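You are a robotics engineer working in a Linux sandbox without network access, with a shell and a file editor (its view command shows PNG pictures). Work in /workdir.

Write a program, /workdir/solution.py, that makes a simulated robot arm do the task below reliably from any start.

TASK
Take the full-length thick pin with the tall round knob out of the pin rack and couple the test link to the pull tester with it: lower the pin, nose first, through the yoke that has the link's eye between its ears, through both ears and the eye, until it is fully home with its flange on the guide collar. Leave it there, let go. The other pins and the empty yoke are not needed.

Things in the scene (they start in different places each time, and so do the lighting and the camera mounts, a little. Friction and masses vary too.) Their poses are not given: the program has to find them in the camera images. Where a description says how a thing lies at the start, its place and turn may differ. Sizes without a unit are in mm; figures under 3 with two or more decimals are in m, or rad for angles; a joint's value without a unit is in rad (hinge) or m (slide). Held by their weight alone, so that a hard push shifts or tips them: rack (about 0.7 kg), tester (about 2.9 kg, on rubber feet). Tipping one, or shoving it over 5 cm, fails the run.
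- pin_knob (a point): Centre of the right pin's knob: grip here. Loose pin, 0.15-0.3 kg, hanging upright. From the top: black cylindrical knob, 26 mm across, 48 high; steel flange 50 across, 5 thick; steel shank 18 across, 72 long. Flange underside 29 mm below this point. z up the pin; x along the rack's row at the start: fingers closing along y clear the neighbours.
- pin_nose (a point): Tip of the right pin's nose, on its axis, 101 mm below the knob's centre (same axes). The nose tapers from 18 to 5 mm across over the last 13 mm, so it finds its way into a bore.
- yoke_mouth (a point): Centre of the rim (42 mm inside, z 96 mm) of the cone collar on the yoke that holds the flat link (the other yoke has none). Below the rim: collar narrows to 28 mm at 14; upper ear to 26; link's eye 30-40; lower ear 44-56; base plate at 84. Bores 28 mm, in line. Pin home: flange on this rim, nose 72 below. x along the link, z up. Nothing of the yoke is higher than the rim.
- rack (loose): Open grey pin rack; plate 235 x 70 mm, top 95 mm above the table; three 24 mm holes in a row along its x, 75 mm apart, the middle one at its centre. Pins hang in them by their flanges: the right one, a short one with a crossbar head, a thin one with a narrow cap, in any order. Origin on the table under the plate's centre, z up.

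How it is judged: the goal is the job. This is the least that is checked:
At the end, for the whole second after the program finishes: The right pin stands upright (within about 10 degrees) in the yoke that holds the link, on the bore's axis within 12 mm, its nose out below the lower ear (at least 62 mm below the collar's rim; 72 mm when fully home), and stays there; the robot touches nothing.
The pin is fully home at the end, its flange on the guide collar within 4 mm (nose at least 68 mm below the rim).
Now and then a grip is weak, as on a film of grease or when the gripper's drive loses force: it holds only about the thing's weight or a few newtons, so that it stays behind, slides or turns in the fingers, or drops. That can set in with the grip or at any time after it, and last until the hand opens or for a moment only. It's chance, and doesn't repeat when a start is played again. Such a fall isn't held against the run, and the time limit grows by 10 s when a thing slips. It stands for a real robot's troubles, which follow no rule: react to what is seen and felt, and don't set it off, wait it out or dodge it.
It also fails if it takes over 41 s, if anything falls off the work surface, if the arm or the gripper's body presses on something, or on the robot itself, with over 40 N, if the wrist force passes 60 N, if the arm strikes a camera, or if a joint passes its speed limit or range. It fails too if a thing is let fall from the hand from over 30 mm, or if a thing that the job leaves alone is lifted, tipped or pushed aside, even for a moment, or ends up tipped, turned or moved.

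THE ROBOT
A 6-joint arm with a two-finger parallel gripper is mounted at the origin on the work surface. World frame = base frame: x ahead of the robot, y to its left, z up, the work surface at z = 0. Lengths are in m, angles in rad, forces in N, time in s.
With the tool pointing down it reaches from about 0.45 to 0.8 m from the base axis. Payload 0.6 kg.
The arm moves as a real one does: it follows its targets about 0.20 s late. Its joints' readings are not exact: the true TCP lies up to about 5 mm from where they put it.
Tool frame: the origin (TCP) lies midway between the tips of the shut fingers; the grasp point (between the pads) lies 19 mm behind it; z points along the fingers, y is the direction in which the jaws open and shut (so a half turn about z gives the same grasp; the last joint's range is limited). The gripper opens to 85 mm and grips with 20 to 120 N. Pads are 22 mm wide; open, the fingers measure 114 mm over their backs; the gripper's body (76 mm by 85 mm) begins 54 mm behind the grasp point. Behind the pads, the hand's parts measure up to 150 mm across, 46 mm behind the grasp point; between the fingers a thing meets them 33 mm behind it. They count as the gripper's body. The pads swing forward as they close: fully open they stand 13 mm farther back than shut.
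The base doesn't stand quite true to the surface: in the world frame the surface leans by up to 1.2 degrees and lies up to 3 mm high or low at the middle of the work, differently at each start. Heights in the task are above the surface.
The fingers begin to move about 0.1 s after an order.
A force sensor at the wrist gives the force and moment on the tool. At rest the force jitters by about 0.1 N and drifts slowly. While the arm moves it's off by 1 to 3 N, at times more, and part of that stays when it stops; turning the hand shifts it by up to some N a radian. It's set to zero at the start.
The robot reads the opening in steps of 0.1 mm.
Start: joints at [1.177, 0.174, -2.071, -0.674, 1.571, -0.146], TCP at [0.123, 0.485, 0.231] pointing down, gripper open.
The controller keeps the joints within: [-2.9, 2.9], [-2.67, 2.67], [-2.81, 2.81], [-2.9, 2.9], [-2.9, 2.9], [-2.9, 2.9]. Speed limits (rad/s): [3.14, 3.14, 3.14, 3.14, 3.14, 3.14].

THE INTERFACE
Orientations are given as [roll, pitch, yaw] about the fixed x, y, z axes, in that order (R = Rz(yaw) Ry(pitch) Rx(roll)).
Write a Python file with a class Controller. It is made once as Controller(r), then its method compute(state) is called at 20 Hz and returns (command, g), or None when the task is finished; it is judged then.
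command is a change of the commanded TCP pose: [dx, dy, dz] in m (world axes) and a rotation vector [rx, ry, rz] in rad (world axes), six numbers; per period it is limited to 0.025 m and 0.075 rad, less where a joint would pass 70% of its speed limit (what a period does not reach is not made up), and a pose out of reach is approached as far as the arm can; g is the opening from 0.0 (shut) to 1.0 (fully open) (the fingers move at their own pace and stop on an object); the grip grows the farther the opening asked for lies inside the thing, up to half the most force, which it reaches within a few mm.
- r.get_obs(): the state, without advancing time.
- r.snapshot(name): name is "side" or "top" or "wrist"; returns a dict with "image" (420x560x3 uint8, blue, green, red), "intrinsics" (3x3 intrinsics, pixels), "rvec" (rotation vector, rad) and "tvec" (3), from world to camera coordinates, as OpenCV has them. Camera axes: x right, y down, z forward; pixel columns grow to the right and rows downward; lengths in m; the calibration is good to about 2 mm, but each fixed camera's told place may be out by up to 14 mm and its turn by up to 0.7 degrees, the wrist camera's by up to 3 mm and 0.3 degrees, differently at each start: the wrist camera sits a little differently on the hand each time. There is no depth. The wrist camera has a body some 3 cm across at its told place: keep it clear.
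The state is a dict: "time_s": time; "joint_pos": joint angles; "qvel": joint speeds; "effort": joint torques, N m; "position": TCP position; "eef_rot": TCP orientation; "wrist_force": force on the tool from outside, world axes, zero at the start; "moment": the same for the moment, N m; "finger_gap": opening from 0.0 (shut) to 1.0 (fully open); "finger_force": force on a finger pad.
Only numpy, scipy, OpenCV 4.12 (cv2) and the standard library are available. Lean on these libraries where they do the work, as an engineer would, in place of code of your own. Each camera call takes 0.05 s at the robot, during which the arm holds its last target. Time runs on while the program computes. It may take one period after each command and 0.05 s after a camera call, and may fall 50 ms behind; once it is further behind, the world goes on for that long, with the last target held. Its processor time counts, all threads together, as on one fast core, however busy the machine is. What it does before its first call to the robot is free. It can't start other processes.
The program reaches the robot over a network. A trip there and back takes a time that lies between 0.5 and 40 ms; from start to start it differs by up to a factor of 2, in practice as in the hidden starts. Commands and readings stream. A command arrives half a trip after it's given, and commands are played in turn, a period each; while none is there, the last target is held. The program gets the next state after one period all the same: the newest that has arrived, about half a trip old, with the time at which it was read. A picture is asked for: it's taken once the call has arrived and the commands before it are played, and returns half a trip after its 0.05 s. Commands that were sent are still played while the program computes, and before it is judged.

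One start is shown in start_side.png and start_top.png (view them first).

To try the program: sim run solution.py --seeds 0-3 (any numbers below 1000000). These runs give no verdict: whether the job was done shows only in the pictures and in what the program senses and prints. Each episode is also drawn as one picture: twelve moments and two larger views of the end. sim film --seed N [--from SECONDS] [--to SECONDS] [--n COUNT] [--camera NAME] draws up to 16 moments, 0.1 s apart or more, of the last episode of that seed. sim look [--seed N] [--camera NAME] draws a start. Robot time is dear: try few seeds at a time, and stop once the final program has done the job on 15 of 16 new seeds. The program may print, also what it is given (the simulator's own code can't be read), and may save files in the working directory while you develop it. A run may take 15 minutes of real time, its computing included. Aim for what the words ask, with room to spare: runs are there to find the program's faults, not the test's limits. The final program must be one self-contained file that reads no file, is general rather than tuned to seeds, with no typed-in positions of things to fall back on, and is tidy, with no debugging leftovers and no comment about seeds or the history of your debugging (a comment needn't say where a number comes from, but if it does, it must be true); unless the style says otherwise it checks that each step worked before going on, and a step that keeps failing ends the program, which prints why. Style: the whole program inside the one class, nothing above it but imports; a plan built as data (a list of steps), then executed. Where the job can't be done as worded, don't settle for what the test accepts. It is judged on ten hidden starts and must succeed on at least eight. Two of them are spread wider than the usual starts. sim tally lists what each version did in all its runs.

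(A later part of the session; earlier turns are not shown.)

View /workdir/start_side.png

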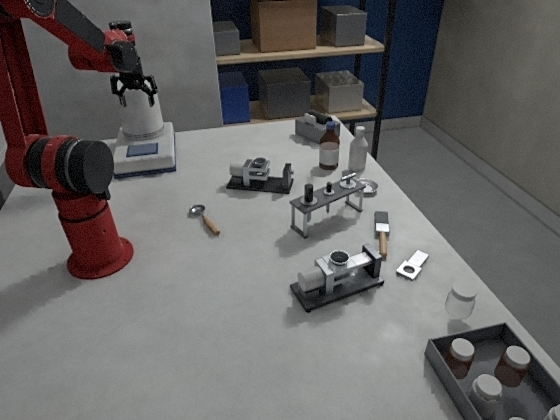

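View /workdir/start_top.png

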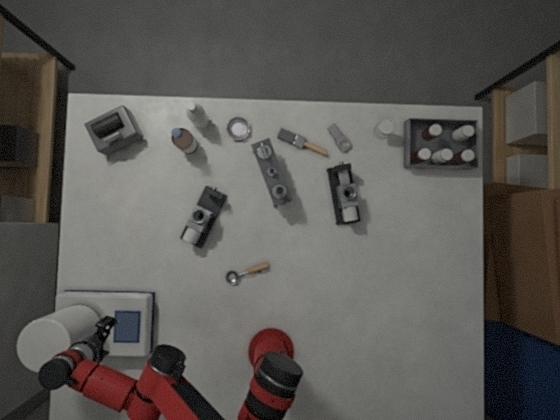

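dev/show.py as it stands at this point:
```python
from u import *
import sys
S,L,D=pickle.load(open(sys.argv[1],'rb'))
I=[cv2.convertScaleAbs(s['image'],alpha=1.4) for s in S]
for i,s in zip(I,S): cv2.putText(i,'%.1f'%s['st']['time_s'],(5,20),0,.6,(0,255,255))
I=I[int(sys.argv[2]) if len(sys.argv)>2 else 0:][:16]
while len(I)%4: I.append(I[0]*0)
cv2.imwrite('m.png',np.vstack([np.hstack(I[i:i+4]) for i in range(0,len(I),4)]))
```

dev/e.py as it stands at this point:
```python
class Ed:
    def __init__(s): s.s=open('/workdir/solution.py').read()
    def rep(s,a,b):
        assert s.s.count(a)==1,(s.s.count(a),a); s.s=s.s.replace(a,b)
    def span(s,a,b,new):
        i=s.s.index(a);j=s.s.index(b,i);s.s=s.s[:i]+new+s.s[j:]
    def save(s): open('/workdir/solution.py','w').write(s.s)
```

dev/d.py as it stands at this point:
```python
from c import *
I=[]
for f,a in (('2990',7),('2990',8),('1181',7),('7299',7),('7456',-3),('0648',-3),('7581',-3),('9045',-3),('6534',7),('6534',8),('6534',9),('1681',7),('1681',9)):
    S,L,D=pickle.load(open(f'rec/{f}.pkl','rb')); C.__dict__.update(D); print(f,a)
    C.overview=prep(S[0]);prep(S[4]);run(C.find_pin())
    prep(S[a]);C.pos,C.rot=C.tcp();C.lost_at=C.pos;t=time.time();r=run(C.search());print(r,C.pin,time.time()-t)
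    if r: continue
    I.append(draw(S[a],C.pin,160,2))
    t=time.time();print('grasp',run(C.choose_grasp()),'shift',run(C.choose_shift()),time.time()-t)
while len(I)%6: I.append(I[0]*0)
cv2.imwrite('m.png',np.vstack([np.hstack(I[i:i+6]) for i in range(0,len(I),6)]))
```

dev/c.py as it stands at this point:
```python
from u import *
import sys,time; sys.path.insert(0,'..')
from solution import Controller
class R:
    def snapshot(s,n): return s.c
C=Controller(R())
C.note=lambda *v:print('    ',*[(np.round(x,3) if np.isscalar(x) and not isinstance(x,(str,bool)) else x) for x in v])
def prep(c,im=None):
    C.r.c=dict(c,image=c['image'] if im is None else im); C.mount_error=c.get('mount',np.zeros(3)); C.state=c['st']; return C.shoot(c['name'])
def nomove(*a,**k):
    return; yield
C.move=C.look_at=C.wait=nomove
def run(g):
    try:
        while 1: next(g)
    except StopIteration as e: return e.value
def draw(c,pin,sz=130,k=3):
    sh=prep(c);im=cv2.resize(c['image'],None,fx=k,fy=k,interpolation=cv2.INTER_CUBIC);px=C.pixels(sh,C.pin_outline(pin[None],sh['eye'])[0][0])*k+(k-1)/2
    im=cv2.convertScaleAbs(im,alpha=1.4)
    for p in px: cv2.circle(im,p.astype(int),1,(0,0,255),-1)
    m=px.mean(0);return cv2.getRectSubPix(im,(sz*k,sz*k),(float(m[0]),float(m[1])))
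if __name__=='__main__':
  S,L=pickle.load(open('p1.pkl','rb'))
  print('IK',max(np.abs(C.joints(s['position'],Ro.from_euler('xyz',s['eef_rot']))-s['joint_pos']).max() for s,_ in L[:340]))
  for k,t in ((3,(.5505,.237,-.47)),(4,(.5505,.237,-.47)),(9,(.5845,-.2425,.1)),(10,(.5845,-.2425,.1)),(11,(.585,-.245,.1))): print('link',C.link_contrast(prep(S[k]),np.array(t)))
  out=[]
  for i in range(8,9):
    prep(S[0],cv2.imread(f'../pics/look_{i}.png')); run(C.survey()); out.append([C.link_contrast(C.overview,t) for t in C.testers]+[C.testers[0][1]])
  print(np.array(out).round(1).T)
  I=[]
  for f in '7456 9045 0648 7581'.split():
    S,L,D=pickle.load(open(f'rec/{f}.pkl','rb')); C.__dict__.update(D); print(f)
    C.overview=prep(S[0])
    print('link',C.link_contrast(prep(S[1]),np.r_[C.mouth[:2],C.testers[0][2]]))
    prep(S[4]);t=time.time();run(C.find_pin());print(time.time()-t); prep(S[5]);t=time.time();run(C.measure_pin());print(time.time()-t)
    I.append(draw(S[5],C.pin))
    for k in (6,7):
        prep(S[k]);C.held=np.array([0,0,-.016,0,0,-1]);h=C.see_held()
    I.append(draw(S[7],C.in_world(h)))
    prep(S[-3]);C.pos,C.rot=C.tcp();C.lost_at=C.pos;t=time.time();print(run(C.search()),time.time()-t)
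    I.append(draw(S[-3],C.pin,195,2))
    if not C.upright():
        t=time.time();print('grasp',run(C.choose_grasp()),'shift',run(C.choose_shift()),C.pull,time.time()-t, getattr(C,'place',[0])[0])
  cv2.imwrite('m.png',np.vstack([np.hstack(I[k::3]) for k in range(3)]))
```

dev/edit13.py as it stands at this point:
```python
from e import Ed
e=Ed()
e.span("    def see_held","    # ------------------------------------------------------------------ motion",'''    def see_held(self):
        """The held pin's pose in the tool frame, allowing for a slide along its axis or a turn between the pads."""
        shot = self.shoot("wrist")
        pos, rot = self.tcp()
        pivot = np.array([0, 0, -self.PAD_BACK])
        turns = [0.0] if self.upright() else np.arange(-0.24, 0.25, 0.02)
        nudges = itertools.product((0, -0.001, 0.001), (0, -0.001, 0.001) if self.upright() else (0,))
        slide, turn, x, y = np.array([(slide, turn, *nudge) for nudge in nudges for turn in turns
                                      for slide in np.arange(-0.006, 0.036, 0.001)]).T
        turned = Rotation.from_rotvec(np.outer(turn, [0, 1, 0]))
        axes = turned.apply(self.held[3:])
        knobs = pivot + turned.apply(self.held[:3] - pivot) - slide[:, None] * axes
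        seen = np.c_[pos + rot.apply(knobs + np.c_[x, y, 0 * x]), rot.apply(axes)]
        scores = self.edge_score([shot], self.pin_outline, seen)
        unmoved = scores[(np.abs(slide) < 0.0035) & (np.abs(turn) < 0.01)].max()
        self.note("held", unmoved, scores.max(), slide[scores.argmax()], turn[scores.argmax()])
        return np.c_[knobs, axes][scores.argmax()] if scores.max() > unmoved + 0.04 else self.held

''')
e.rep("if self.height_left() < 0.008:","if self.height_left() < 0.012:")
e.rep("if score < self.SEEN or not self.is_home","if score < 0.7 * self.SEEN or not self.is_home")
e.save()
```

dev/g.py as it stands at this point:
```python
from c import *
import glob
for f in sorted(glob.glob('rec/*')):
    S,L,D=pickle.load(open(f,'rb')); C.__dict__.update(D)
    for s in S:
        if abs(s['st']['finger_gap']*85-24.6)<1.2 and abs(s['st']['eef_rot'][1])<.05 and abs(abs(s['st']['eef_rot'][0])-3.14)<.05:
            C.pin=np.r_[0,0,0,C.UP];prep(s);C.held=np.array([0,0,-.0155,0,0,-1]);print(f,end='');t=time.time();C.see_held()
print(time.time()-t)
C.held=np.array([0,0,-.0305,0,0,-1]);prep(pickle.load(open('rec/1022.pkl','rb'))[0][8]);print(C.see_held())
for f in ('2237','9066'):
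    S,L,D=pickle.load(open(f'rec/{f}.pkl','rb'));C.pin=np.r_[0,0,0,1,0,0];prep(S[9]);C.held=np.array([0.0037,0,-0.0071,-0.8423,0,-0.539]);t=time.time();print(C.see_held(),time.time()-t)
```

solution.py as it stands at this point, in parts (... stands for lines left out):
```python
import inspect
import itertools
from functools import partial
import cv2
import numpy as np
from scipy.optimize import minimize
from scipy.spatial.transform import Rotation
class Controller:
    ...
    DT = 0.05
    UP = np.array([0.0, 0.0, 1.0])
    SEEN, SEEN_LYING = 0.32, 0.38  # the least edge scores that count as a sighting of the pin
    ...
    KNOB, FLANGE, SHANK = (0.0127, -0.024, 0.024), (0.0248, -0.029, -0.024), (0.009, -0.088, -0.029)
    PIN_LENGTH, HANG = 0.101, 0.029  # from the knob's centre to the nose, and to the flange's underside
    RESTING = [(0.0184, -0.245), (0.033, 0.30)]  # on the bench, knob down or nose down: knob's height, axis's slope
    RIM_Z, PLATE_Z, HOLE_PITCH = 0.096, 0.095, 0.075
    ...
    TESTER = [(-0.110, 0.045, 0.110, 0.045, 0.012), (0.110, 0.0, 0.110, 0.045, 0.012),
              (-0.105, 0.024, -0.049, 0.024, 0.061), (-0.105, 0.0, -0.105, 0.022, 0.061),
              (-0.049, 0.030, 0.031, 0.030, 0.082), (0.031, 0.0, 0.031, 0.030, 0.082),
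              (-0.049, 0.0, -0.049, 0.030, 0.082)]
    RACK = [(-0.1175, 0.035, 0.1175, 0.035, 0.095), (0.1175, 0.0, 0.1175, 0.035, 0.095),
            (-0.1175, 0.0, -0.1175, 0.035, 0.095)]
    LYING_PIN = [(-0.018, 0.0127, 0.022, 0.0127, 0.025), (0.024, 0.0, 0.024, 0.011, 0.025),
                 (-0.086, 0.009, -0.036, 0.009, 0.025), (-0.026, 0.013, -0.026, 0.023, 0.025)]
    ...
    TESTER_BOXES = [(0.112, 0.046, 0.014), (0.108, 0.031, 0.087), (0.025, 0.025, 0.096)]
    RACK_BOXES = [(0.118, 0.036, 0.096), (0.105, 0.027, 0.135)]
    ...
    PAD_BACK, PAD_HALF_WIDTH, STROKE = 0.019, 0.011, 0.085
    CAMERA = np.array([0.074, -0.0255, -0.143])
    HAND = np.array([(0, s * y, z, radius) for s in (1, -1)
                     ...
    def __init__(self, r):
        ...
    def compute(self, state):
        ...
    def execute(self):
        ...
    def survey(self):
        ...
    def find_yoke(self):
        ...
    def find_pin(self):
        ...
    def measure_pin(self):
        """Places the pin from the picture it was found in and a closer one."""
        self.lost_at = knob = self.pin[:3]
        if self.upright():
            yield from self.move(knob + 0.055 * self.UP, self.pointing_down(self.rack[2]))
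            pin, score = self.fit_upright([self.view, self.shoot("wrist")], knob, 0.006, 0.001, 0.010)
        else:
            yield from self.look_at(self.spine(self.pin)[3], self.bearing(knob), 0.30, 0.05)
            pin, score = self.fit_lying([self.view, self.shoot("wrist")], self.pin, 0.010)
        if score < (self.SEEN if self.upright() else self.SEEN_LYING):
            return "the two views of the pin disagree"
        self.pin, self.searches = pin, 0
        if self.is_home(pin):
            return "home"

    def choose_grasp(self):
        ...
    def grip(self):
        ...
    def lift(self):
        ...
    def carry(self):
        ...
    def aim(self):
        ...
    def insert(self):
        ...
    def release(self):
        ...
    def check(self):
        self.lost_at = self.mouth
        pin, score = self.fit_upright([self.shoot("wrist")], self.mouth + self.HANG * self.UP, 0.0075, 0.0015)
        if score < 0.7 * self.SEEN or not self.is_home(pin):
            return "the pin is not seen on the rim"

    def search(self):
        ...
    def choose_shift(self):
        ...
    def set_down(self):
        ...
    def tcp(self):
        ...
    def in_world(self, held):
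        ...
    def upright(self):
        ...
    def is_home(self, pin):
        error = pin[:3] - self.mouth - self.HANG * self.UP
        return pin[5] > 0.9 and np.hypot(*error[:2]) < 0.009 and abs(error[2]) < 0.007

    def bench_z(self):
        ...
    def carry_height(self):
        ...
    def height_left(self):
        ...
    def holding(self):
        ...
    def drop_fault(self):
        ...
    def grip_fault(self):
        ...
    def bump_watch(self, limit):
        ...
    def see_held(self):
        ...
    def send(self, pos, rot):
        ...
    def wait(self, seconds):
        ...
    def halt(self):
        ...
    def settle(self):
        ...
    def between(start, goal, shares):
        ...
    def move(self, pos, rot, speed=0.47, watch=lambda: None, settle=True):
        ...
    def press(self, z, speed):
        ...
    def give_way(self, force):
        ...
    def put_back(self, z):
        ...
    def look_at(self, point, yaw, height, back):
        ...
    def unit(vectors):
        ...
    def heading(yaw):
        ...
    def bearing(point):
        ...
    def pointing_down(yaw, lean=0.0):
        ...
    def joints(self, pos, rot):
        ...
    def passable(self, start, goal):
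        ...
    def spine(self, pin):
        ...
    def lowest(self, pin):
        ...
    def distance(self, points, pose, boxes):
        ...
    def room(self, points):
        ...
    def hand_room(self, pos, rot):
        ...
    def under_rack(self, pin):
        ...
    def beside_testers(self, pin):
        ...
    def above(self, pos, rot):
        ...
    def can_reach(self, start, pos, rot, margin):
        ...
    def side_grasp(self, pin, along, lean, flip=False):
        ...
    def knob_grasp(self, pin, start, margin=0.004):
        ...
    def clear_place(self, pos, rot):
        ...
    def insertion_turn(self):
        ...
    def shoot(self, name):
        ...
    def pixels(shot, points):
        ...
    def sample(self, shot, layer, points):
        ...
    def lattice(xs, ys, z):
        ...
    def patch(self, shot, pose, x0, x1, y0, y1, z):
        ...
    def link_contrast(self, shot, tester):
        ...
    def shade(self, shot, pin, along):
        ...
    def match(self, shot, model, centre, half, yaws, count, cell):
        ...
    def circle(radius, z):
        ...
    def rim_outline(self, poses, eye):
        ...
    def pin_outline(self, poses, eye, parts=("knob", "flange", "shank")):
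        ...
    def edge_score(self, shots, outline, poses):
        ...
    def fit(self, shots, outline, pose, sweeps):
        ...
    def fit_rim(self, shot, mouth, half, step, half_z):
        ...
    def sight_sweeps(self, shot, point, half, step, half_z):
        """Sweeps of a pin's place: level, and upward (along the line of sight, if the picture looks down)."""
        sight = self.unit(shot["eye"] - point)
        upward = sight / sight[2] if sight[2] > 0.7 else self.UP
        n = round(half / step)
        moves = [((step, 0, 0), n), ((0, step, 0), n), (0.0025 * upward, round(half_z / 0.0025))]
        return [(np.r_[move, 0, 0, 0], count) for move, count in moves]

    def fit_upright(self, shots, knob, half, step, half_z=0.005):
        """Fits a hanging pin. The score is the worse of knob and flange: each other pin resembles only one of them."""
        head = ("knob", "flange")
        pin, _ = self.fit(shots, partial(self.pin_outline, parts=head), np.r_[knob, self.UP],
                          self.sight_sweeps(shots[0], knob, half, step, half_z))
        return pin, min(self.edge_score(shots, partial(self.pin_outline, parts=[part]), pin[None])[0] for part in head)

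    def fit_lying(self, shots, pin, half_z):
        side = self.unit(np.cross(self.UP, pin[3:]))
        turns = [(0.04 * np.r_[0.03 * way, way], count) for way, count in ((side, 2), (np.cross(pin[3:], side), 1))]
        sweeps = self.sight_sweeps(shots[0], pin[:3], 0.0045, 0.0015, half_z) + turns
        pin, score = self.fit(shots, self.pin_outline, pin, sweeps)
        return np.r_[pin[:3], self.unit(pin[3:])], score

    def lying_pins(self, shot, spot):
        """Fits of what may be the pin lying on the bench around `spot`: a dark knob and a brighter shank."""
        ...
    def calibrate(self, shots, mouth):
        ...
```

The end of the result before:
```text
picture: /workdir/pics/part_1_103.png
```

```bash
cd /workdir; cat > dev/stop.py <<'E'

_B2=Controller
class Controller(_B2):
    def measure_pin(s):
        if getattr(s,'again',0): print('found',s.pin); return 'home'
        s.again=1; return (yield from super().measure_pin())
E
cat solution.py dev/wrap.py dev/stop.py > dev/t.py; sim run dev/t.py --seeds 103 | tail -12; cd dev; sed -i 's/^def run(g):/def run(g):\n    if not hasattr(g,"send"): return g/' c.py; f=$(ls -t rec/*|head -1); python3 show.py $f 1; cat > g.py <<'E'
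from c import *
S,L,D=pickle.load(open(sys.argv[1],'rb')); C.__dict__.update(D); print(D,S[4]['mount'])
for k in (1,2,3): print(C.fit_rim(prep(S[k]),C.mouth,.01,.001,.012))
print(C.fit_upright([prep(S[8])],C.mouth+[0,0,.029],.0075,.0015),C.fit_upright([prep(S[8])],C.mouth+[0,0,.029],.0075,.0015,.02))
for st,o in L[::2]:
    if 17.8<st['time_s']<20: print('%.2f'%st['time_s'],st['position'],st['wrist_force'].round(1),'%.1f %.1f'%(st['finger_gap']*85,st['finger_force']))
E
python3 g.py $f
```

View /workdir/dev/m.png

```text
     16.0 s  carry: done
     16.0 s  aim: done
     19.4 s  insert: done
     20.8 s  release: done
     20.8 s  check: the pin is not seen on the rim
     21.9 s  search: done
    found [ 0.6072 -0.3748  0.1224  0.      0.      1.    ]
     21.9 s  measure pin: home
    The pin is home.
    REC /workdir/dev/rec/6568.pkl
seed 103 drawn, picture: /workdir/pics/film_27_103.png
1 run
{'testers': [array([ 0.6038, -0.375 ,  0.3665]), array([0.5013, 0.2677, 0.2094, 0.6567])], 'rack': array([ 0.5875, -0.0616, -0.4363,  0.7195]), 'mouth': array([ 0.6048, -0.3742,  0.0984]), 'pin': array([ 0.6072, -0.3748,  0.1224,  0.    ,  0.    ,  1.    ])} [-0.0008 -0.0012 -0.0003]
(array([ 0.6037, -0.375 ,  0.0989]), np.float64(0.6470187902450562))
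(array([ 0.6039, -0.3731,  0.1   ]), np.float64(0.5889089703559875))
(array([ 0.6034, -0.3742,  0.0991]), np.float64(0.6236603856086731))
(array([ 0.6066, -0.3757,  0.1213,  0.    ,  0.    ,  1.    ]), np.float32(0.21686581)) (array([ 0.6066, -0.3757,  0.1213,  0.    ,  0.    ,  1.    ]), np.float32(0.21686581))
17.85 [ 0.6053 -0.3744  0.147 ] [-2.3 -0.9 -2. ] 24.6 58.9
17.95 [ 0.6053 -0.3744  0.142 ] [-1.7 -0.8 -1.7] 24.6 58.9
18.05 [ 0.6053 -0.3744  0.137 ] [-1.8 -1.3 -1.7] 24.6 58.9
18.15 [ 0.6053 -0.3744  0.132 ] [-2.3 -1.4 -1.7] 24.6 58.9
18.25 [ 0.6053 -0.3744  0.127 ] [-2.5 -1.  -2. ] 24.6 58.9
18.35 [ 0.6052 -0.3743  0.1221] [-1.7 -1.  -2.2] 24.6 58.9
18.45 [ 0.6051 -0.3742  0.1182] [-2.2 -1.1 -1.7] 24.6 58.9
18.55 [ 0.6052 -0.3743  0.116 ] [-1.6 -1.3 -1.4] 24.6 58.9
18.65 [ 0.6053 -0.3744  0.1147] [-2.2 -1.  -1.4] 24.6 58.9
18.75 [ 0.6053 -0.3744  0.1134] [-1.9 -0.8 -1.4] 24.6 58.9
18.85 [ 0.6053 -0.3744  0.112 ] [-2.3 -1.3 -1.6] 24.6 58.9
18.95 [ 0.6053 -0.3744  0.1108] [-2.3 -1.1 -1.7] 24.6 58.9
19.05 [ 0.6053 -0.3744  0.1095] [-2.4 -1.3 -1.6] 24.6 58.9
19.15 [ 0.6054 -0.3744  0.1085] [-1.8 -0.8  0. ] 24.6 59.3
19.25 [ 0.606  -0.3749  0.1085] [-2.6 -0.6  2.2] 24.6 59.1
19.35 [ 0.6066 -0.3753  0.1084] [-2.9 -0.2  5.1] 24.6 59.6
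19.45 [ 0.6068 -0.3754  0.1084] [-2.8 -0.1  5.4] 24.6 59.8
19.55 [ 0.6049 -0.3747  0.1059] [-2.9 -1.2 -0.6] 37.8 0.0
19.65 [ 0.6058 -0.3754  0.1076] [-2.1 -1.   0.3] 52.6 0.0
19.75 [ 0.606  -0.3755  0.1077] [-1.6 -1.   0.1] 66.8 0.0
19.85 [ 0.6058 -0.3754  0.1076] [-1.7 -1.1  0. ] 68.0 0.0
19.95 [ 0.6058 -0.3755  0.1086] [-1.7 -1.1 -0.9] 68.0 0.0
```

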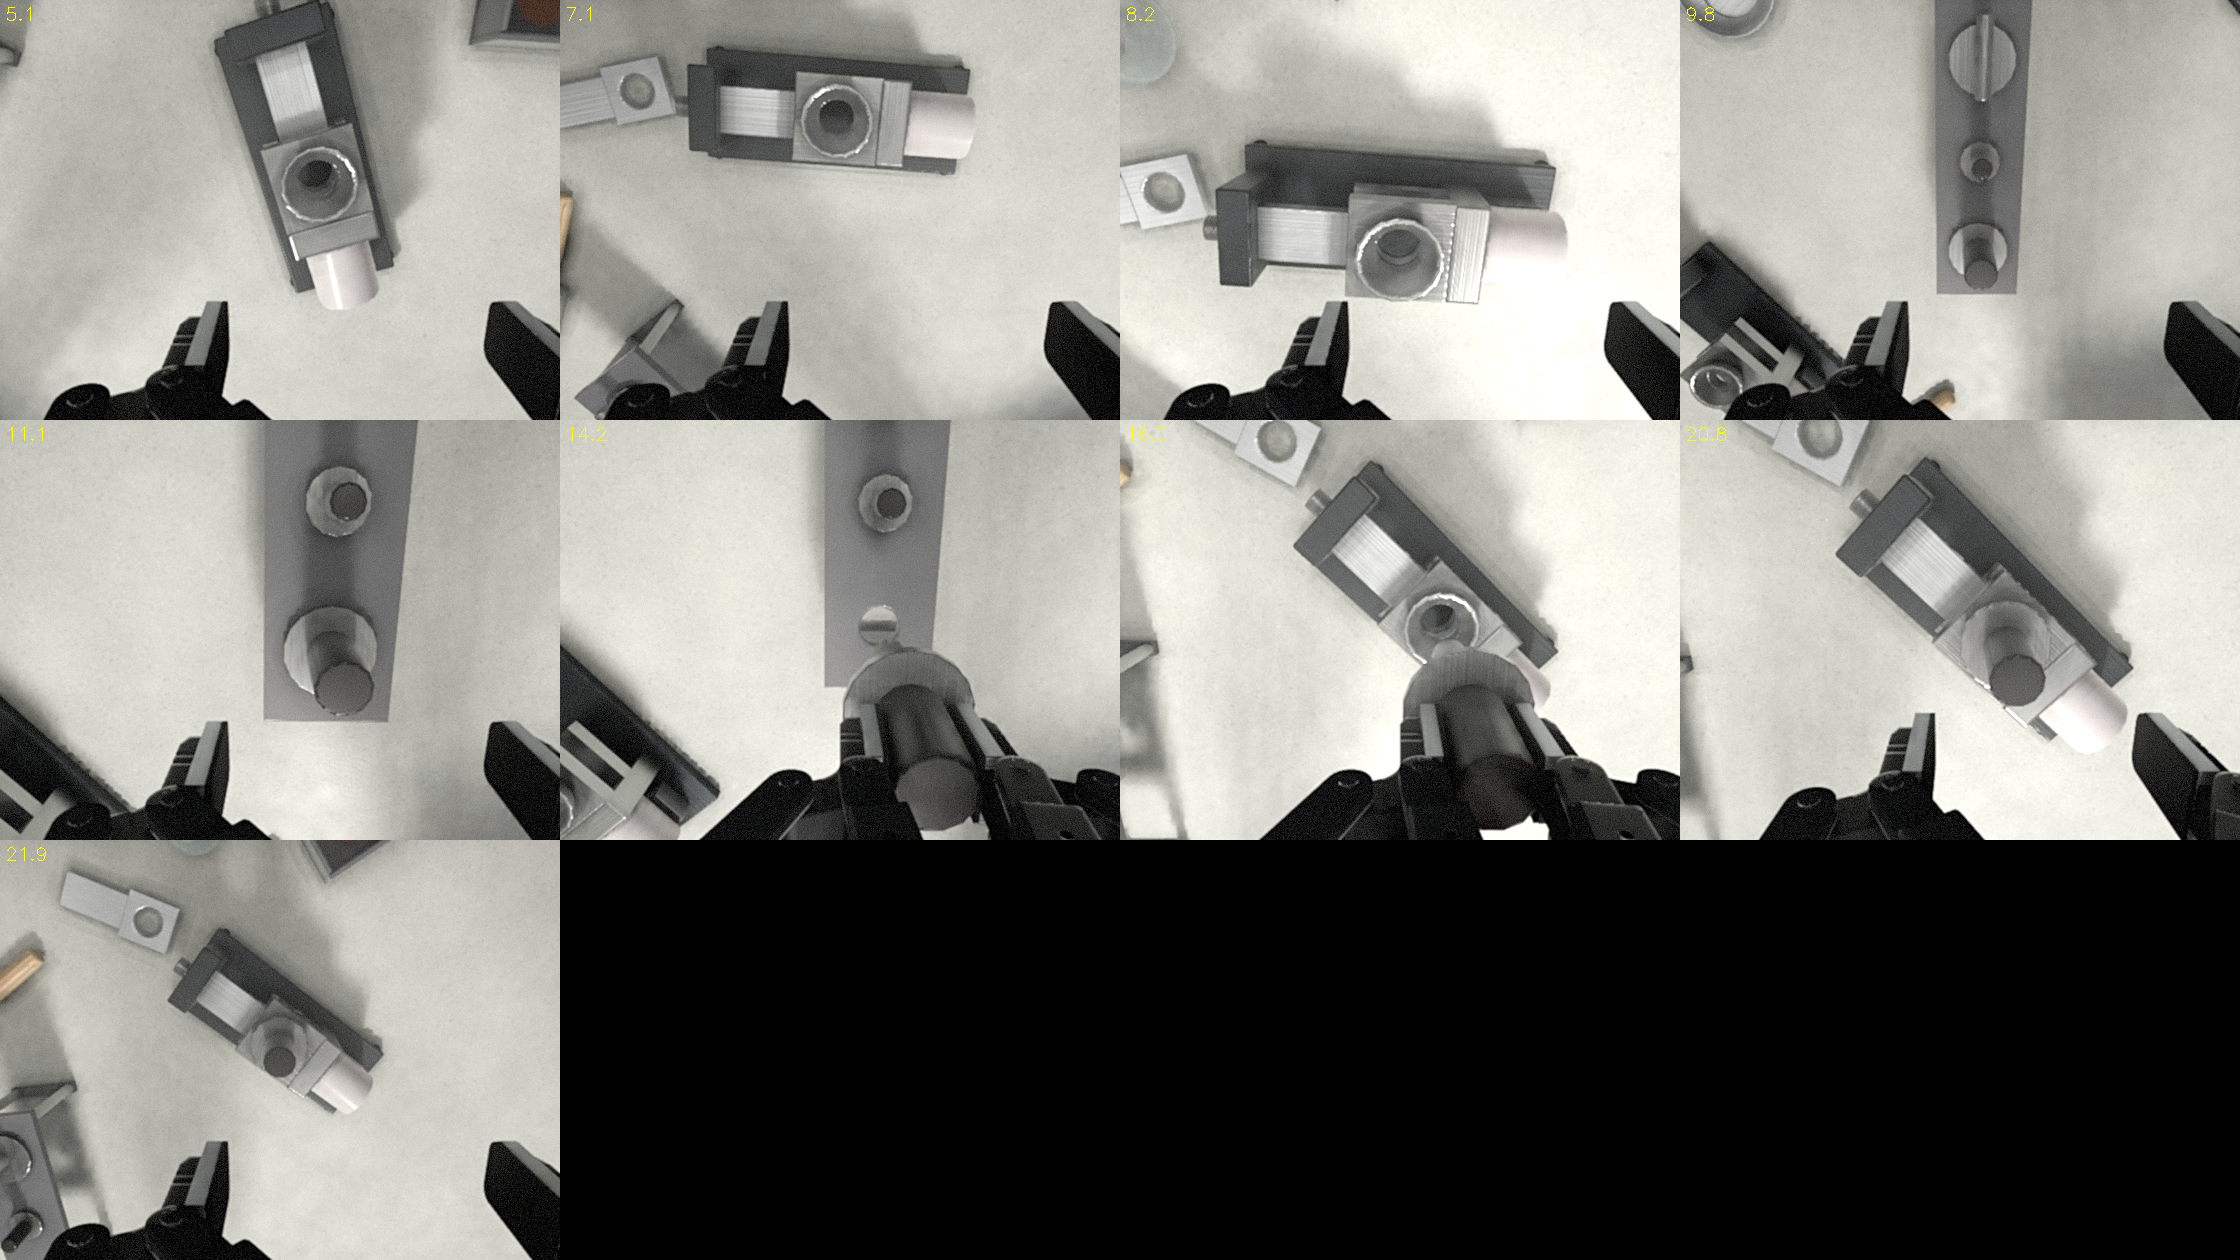

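```bash
cd /workdir/dev; cat > edit16.py <<'E'
from e import Ed
e=Ed()
e.span("    def fit_upright","    def fit_lying",'''    def fit_upright(self, shots, knob, half, step, half_z=0.005):
        """Fits a hanging pin. In the rack it scores the worse of knob and flange, as each other pin resembles
        one of them; in the yoke the knob alone, as the steel flange hardly shows against the steel ear."""
        head = ["knob", "flange"]
        pin, _ = self.fit(shots, partial(self.pin_outline, parts=head), np.r_[knob, self.UP],
                          self.sight_sweeps(shots[0], knob, half, step, half_z))
        judged = head[:1] if np.hypot(*(knob - self.mouth)[:2]) < 0.03 else head
        scores = [self.edge_score(shots, partial(self.pin_outline, parts=[part]), pin[None])[0] for part in judged]
        return pin, min(scores)

''')
e.rep("score < 0.7 * self.SEEN or not","score < self.SEEN or not")
e.rep("and abs(error[2]) < 0.007","and -0.012 < error[2] < 0.006")
e.rep("        self.lost_at = knob = self.pin[:3]\n","        knob = self.pin[:3]\n")
e.rep("self.pin, self.searches = pin, 0","self.pin, self.lost_at, self.searches = pin, pin[:3], 0")
e.save()
E
python3 edit16.py; cat > g.py <<'E'
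from c import *
import glob
full={'2237':(10,11,12),'9066':(10,),'6988':(-1,),'1022':(11,),'6971':(9,10),'5081':(9,10),'6568':(8,9)}
for f,ks in full.items():
    S,L,D=pickle.load(open(f'rec/{f}.pkl','rb')); C.__dict__.update(D)
    if f in('5081','6971'): C.mouth=np.array({'5081':[.4866,.2463,.098],'6971':[.5097,.3037,.1019]}[f])
    for k in ks:
        p,s=C.fit_upright([prep(S[k])],C.mouth+[0,0,.029],.0075,.0015);print('full',f,k,round(s,2),p[:3]-C.mouth-[0,0,.029])
for f in sorted(glob.glob('rec/*')):
    S,L,D=pickle.load(open(f,'rb')); C.__dict__.update(D)
    if f[4:8] in('5081','6971'): continue
    ks=[1,2,3]+([7] if f[4:8] in('2990','1681','6534','1181') else [])
    print('empty',f,[round(float(C.fit_upright([prep(S[k])],C.mouth+[0,0,.029],.0075,.0015)[1]),2) for k in ks],
      'two',round(float(C.fit_upright([prep(S[2]),prep(S[3])],C.mouth+[0,0,.029],.006,.001,.01)[1]),2))
E
python3 g.py
```

```text
full 2237 10 0.57 [ 0.0017  0.0014 -0.0024]
full 2237 11 0.76 [ 0.0024  0.0006 -0.0052]
full 2237 12 0.7 [ 0.0019  0.0007 -0.0044]
full 9066 10 0.63 [-0.0006 -0.0036  0.0005]
full 6988 -1 0.73 [ 0.0026 -0.0022 -0.0018]
full 1022 11 0.74 [ 0.0026 -0.0011 -0.001 ]
full 6971 9 0.75 [-0.0032 -0.002  -0.004 ]
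full 6971 10 0.64 [-0.0012 -0.002   0.0022]
full 5081 9 0.73 [ 0.0024 -0.0017  0.0033]
full 5081 10 0.7 [ 0.0024 -0.003   0.0012]
full 6568 8 0.72 [ 0.0018 -0.0014 -0.0061]
full 6568 9 0.78 [ 0.0024 -0.0005 -0.005 ]
empty rec/0648.pkl [0.05, 0.24, 0.02] two 0.13
empty rec/1022.pkl [0.31, 0.28, 0.25] two 0.22
empty rec/1181.pkl [0.25, 0.5, 0.04, 0.05] two 0.25
empty rec/1681.pkl [0.19, 0.47, 0.12, 0.28] two 0.17
empty rec/2237.pkl [0.23, 0.35, 0.01] two 0.21
empty rec/2990.pkl [0.3, 0.19, 0.1, 0.27] two 0.12
empty rec/6534.pkl [0.34, 0.3, 0.01, 0.24] two 0.16
empty rec/6568.pkl [0.08, 0.31, -0.02] two 0.15
empty rec/6988.pkl [0.31, 0.38, 0.16] two 0.21
empty rec/7299.pkl [0.14, 0.29, 0.01] two 0.14
empty rec/7456.pkl [0.2, 0.3, 0.05] two 0.14
empty rec/7581.pkl [0.24, 0.25, 0.05] two 0.13
empty rec/9045.pkl [0.25, 0.28, 0.06] two 0.2
empty rec/9066.pkl [0.19, 0.33, -0.05] two 0.19
```

```bash
cd /workdir/dev; cat > edit17.py <<'E'
from e import Ed
e=Ed()
e.span("    def fit_upright","    def fit_lying",'''    def fit_upright(self, shots, knob, half, step, half_z=0.005):
        """Fits a pin that hangs in the rack or in the yoke."""
        head = ["knob", "flange"]
        pin, _ = self.fit(shots, partial(self.pin_outline, parts=head), np.r_[knob, self.UP],
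                          self.sight_sweeps(shots[0], knob, half, step, half_z))
        scores = [self.edge_score(shots, partial(self.pin_outline, parts=[part]), pin[None])[0] for part in head]
        if np.hypot(*(knob - self.mouth)[:2]) < 0.03:
            # The steel flange hardly shows against the yoke: go by the knob, discounted as the bore resembles it.
            return pin, 0.7 * scores[0]
        return pin, min(scores)  # each of the other pins resembles only one of the two parts

''')
e.save()
E
python3 edit17.py; python3 d.py | grep -e '^[0-9]' -e None -e 'not in' | cut -c1-110; cd ..; md5sum solution.py; sim run solution.py --seeds 200-207 | grep -v ': done$'
```

```text
2990 7
None [ 0.4695 -0.1448  0.0146 -0.6935 -0.674  -0.2547] 1.6772053241729736
2990 8
the pin is not in sight [ 0.5326 -0.0599  0.1226  0.      0.      1.    ] 1.6398727893829346
1181 7
None [ 0.4999  0.349   0.0147 -0.2289 -0.9366 -0.2651] 1.663172960281372
grasp no room at the knob shift None 0.028878211975097656
7299 7
the pin is not in sight [ 0.58   -0.0123  0.1249  0.      0.      1.    ] 1.74405837059021
7456 -3
None [ 0.6571 -0.1457  0.016   0.7437 -0.6278 -0.2296] 1.7039778232574463
grasp no room at the knob shift None 0.2685890197753906
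0648 -3
None [ 0.6763 -0.1419  0.0115  0.4864  0.8513 -0.1966] 1.6293375492095947
grasp no room at the knob shift None 0.07164239883422852
7581 -3
None [ 0.5008  0.0504  0.0222 -0.1897 -0.95   -0.2479] 1.681067705154419
grasp no room at the knob shift None 0.10985159873962402
9045 -3
the pin is not in sight [ 0.6364 -0.0268  0.1217  0.      0.      1.    ] 1.9167671203613281
6534 7
None [ 0.3257  0.3088  0.0135  0.9526  0.1016 -0.2867] 1.890324592590332
6534 8
the pin is not in sight [0.4715 0.0842 0.118  0.     0.     1.    ] 1.7268497943878174
6534 9
the pin is not in sight [0.4715 0.0842 0.118  0.     0.     1.    ] 1.9032647609710693
1681 7
None [ 0.4602 -0.2306  0.0205  0.6484 -0.7314 -0.2112] 1.4508132934570312
grasp no room at the knob shift None 0.10408306121826172
1681 9
None [ 0.3387 -0.4241  0.0207  0.9709 -0.0037 -0.2395] 1.403503656387329
grasp None shift None 0.03724098205566406
dc11b7e94d16a366dea1a012b3ed6cab  solution.py
seed 200: ran (19.12 s, 0.61 s of it while the program computed)
  peaks (forces smoothed over 0.04 s; joint_speed as a share of its limit): {'wrist_N': 8.33, 'joint_speed': 0.45}
  printed:
    The pin is home.
seed 201: ran (19.12 s, 0.35 s of it while the program computed)
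  peaks (forces smoothed over 0.04 s; joint_speed as a share of its limit): {'wrist_N': 6.74, 'joint_speed': 0.44}
  printed:
    The pin is home.
seed 202: ran (18.39 s, 0.47 s of it while the program computed)
  peaks (forces smoothed over 0.04 s; joint_speed as a share of its limit): {'wrist_N': 9.41, 'joint_speed': 0.45}
  printed:
    The pin is home.
seed 203: ran (19.16 s, 0.5 s of it while the program computed)
  peaks (forces smoothed over 0.04 s; joint_speed as a share of its limit): {'wrist_N': 8.44, 'joint_speed': 0.43}
  printed:
    The pin is home.
seed 204: ran (18.88 s, 0.38 s of it while the program computed)
  peaks (forces smoothed over 0.04 s; joint_speed as a share of its limit): {'wrist_N': 8.51, 'joint_speed': 0.45}
  printed:
    The pin is home.
seed 205: ran (19.31 s, 0.34 s of it while the program computed)
  peaks (forces smoothed over 0.04 s; joint_speed as a share of its limit): {'wrist_N': 6.66, 'joint_speed': 0.44}
  printed:
    The pin is home.
seed 206: ran (19.78 s, 0.87 s of it while the program computed)
  peaks (forces smoothed over 0.04 s; joint_speed as a share of its limit): {'wrist_N': 5.67, 'joint_speed': 0.49}
  printed:
    The pin is home.
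seed 207: ran (18.24 s, 0.33 s of it while the program computed)
  peaks (forces smoothed over 0.04 s; joint_speed as a share of its limit): {'wrist_N': 8.42, 'joint_speed': 0.44}
  printed:
    The pin is home.
seed 200 drawn, picture: /workdir/pics/film_35_200.png
seed 201 drawn, picture: /workdir/pics/film_35_201.png
seed 202 drawn, picture: /workdir/pics/film_35_202.png
seed 203 drawn, picture: /workdir/pics/film_35_203.png
seed 204 drawn, picture: /workdir/pics/film_35_204.png
seed 205 drawn, picture: /workdir/pics/film_35_205.png
seed 206 drawn, picture: /workdir/pics/film_35_206.png
seed 207 drawn, picture: /workdir/pics/film_35_207.png
8 run
```

```bash
cd /workdir; sim run solution.py --seeds 208-215 | grep -v ': done$'; python3 -c "
import cv2,numpy as np,glob
I=[]
for s in range(200,216):
    im=cv2.imread(glob.glob(f'pics/film_*_{s}.png')[0]);b=im[675:]
    t=np.hstack([b[20:400,150:520],cv2.resize(b[90:310,720:1100],(656,380))]);t=cv2.resize(cv2.convertScaleAbs(t,alpha=1.25),None,fx=.6,fy=.6,interpolation=cv2.INTER_AREA)
    cv2.putText(t,str(s),(4,18),0,.6,(0,255,255),2);I.append(t)
cv2.imwrite('dev/m.png',np.vstack([np.hstack(I[i:i+4]) for i in range(0,16,4)]))
"; md5sum solution.py
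```

View /workdir/dev/m.png

```text
seed 208: ran (19.27 s, 0.91 s of it while the program computed)
  peaks (forces smoothed over 0.04 s; joint_speed as a share of its limit): {'wrist_N': 6.8, 'joint_speed': 0.44}
  printed:
    The pin is home.
seed 209: ran (20.59 s, 0.53 s of it while the program computed)
  peaks (forces smoothed over 0.04 s; joint_speed as a share of its limit): {'wrist_N': 8.87, 'joint_speed': 0.45}
  printed:
    The pin is home.
seed 210: ran (20.56 s, 0.44 s of it while the program computed)
  peaks (forces smoothed over 0.04 s; joint_speed as a share of its limit): {'wrist_N': 8.32, 'joint_speed': 0.46}
  printed:
    The pin is home.
seed 211: ran (19.42 s, 1.05 s of it while the program computed)
  peaks (forces smoothed over 0.04 s; joint_speed as a share of its limit): {'wrist_N': 7.12, 'joint_speed': 0.44}
  printed:
    The pin is home.
seed 212: ran (21.87 s, 0.41 s of it while the program computed)
  peaks (forces smoothed over 0.04 s; joint_speed as a share of its limit): {'wrist_N': 7.76, 'joint_speed': 0.44}
  printed:
    The pin is home.
seed 213: ran (20.54 s, 0.68 s of it while the program computed)
  peaks (forces smoothed over 0.04 s; joint_speed as a share of its limit): {'wrist_N': 7.4, 'joint_speed': 0.44}
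  printed:
    The pin is home.
seed 214: ran (18.65 s, 0.58 s of it while the program computed)
  peaks (forces smoothed over 0.04 s; joint_speed as a share of its limit): {'wrist_N': 8.67, 'joint_speed': 0.45}
  printed:
    The pin is home.
seed 215: ran (19.81 s, 0.44 s of it while the program computed)
  peaks (forces smoothed over 0.04 s; joint_speed as a share of its limit): {'wrist_N': 6.76, 'joint_speed': 0.44}
  printed:
    The pin is home.
seed 208 drawn, picture: /workdir/pics/film_43_208.png
seed 209 drawn, picture: /workdir/pics/film_43_209.png
seed 210 drawn, picture: /workdir/pics/film_43_210.png
seed 211 drawn, picture: /workdir/pics/film_43_211.png
seed 212 drawn, picture: /workdir/pics/film_43_212.png
seed 213 drawn, picture: /workdir/pics/film_43_213.png
seed 214 drawn, picture: /workdir/pics/film_43_214.png
seed 215 drawn, picture: /workdir/pics/film_43_215.png
8 run
dc11b7e94d16a366dea1a012b3ed6cab  solution.py
```

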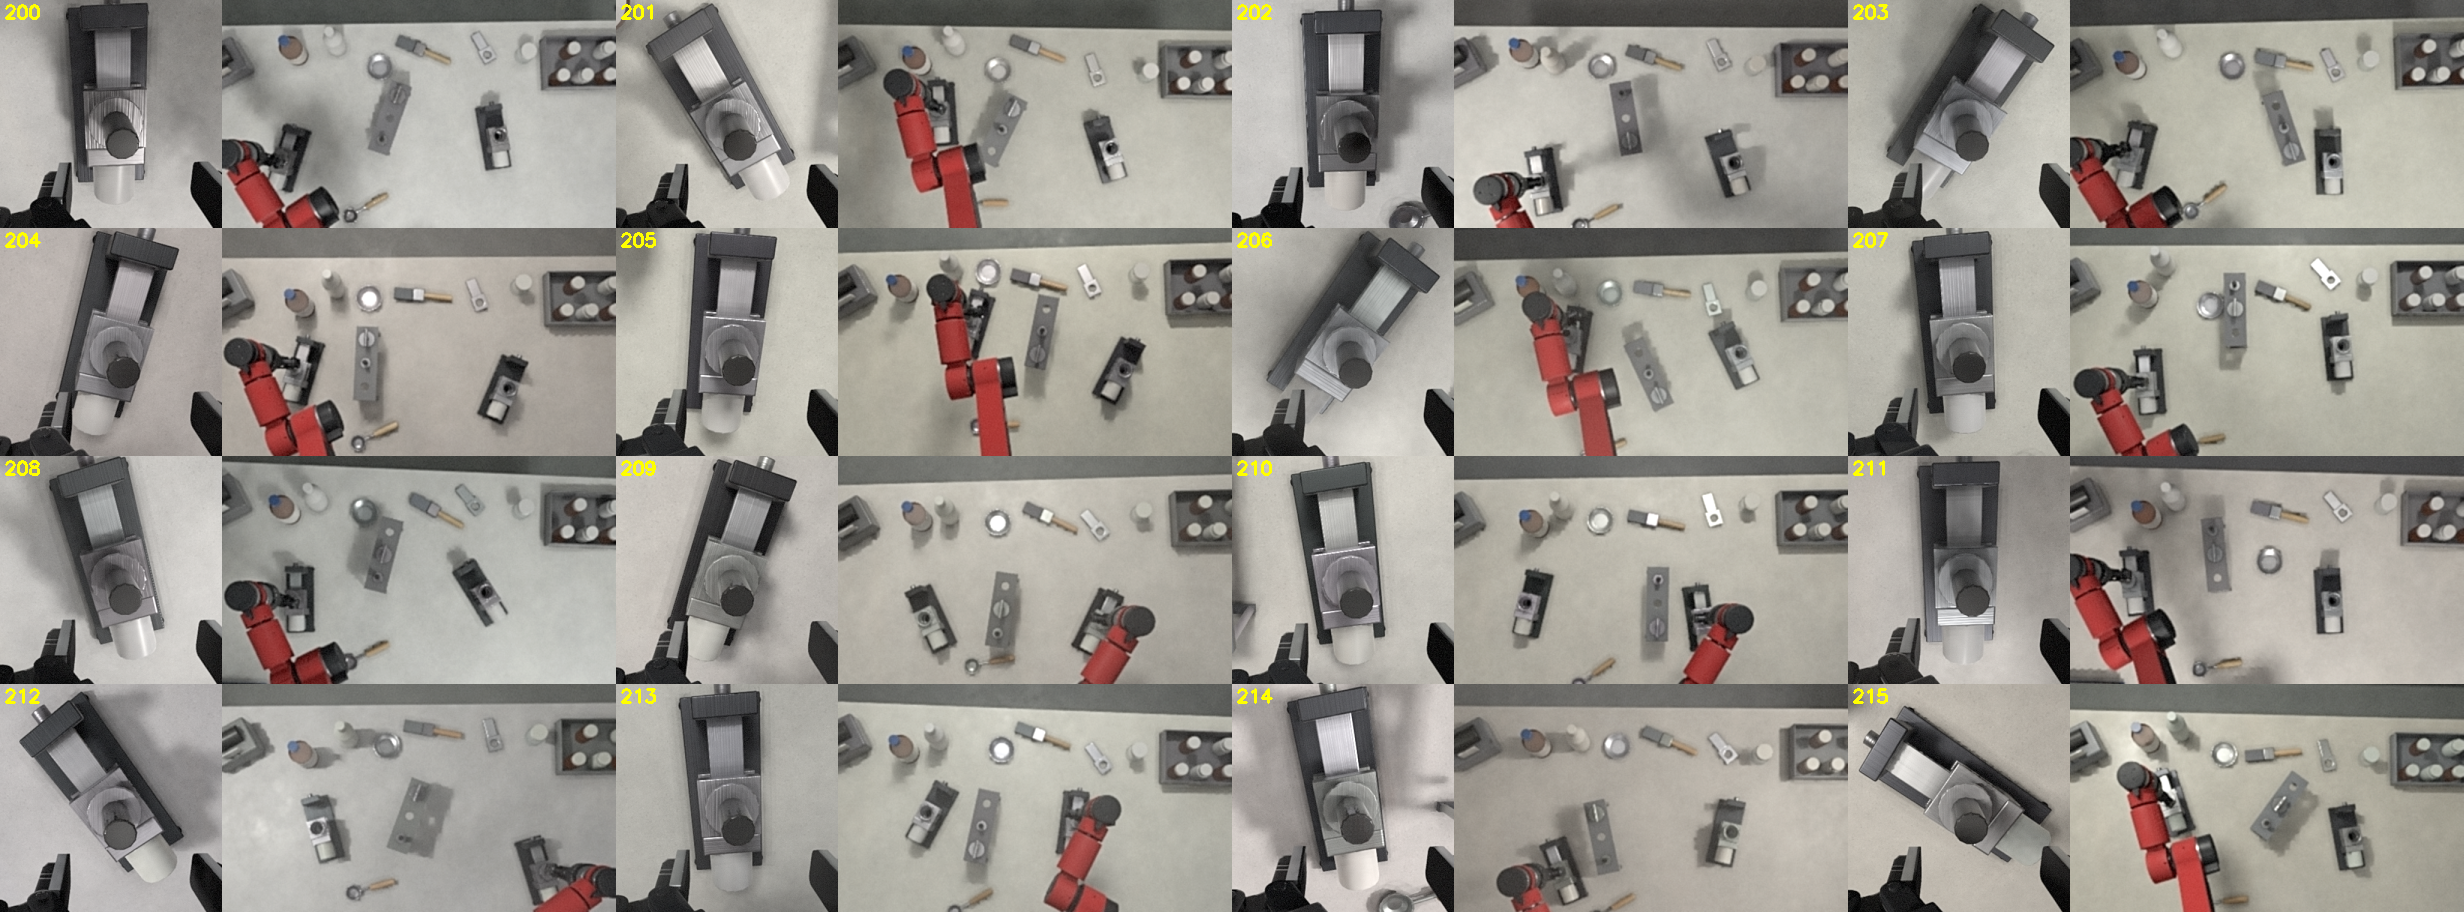

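```bash
cd /workdir; sim tally; grep -nE "seed|note\(|open\(|pickle|debug" solution.py; grep -nE "^[^ ]" solution.py; wc -l solution.py; md5sum solution.py
```

```text
version 1, dev/p0.py: 1 runs, on seeds 0; peak wrist force 0 N, highest fall 0 mm, largest shift of a thing to be left alone 0 mm
version 2, dev/p1.py: 1 runs, on seeds 0; peak wrist force 1 N, highest fall 0 mm, largest shift of a thing to be left alone 0 mm
version 3, dev/t.py: 3 runs, on seeds 0-2; peak wrist force 10 N, highest fall 0 mm, largest shift of a thing to be left alone 1 mm
version 4, dev/t.py: 4 runs, on seeds 3-6; peak wrist force 9 N, highest fall 110 mm, largest shift of a thing to be left alone 3 mm
version 5, dev/t.py: 3 runs, on seeds 7-9; peak wrist force 5 N, highest fall 101 mm, largest shift of a thing to be left alone 0 mm
version 6, dev/t.py: 3 runs, on seeds 10-12; peak wrist force 44 N, highest fall 119 mm, largest shift of a thing to be left alone 0 mm
version 7, dev/t.py: 2 runs, on seeds 13-14; peak wrist force 10 N, highest fall 4 mm, largest shift of a thing to be left alone 0 mm
version 8, dev/t.py: 3 runs, on seeds 15-17; peak wrist force 11 N, highest fall 75 mm, largest shift of a thing to be left alone 0 mm
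version 9, solution.py: 6 runs, on seeds 100-105; peak wrist force 10 N, highest fall 0 mm, largest shift of a thing to be left alone 0 mm
version 10, dev/t.py: 1 runs, on seeds 103; peak wrist force 6 N, highest fall 0 mm, largest shift of a thing to be left alone 0 mm
version 11, solution.py as it stands: 16 runs, on seeds 200-215; peak wrist force 9 N, highest fall 0 mm, largest shift of a thing to be left alone 1 mm
1:import inspect
2:import itertools
3:from functools import partial
5:import cv2
6:import numpy as np
7:from scipy.optimize import minimize
8:from scipy.spatial.transform import Rotation
11:class Controller:
790 solution.py
dc11b7e94d16a366dea1a012b3ed6cab  solution.py
```

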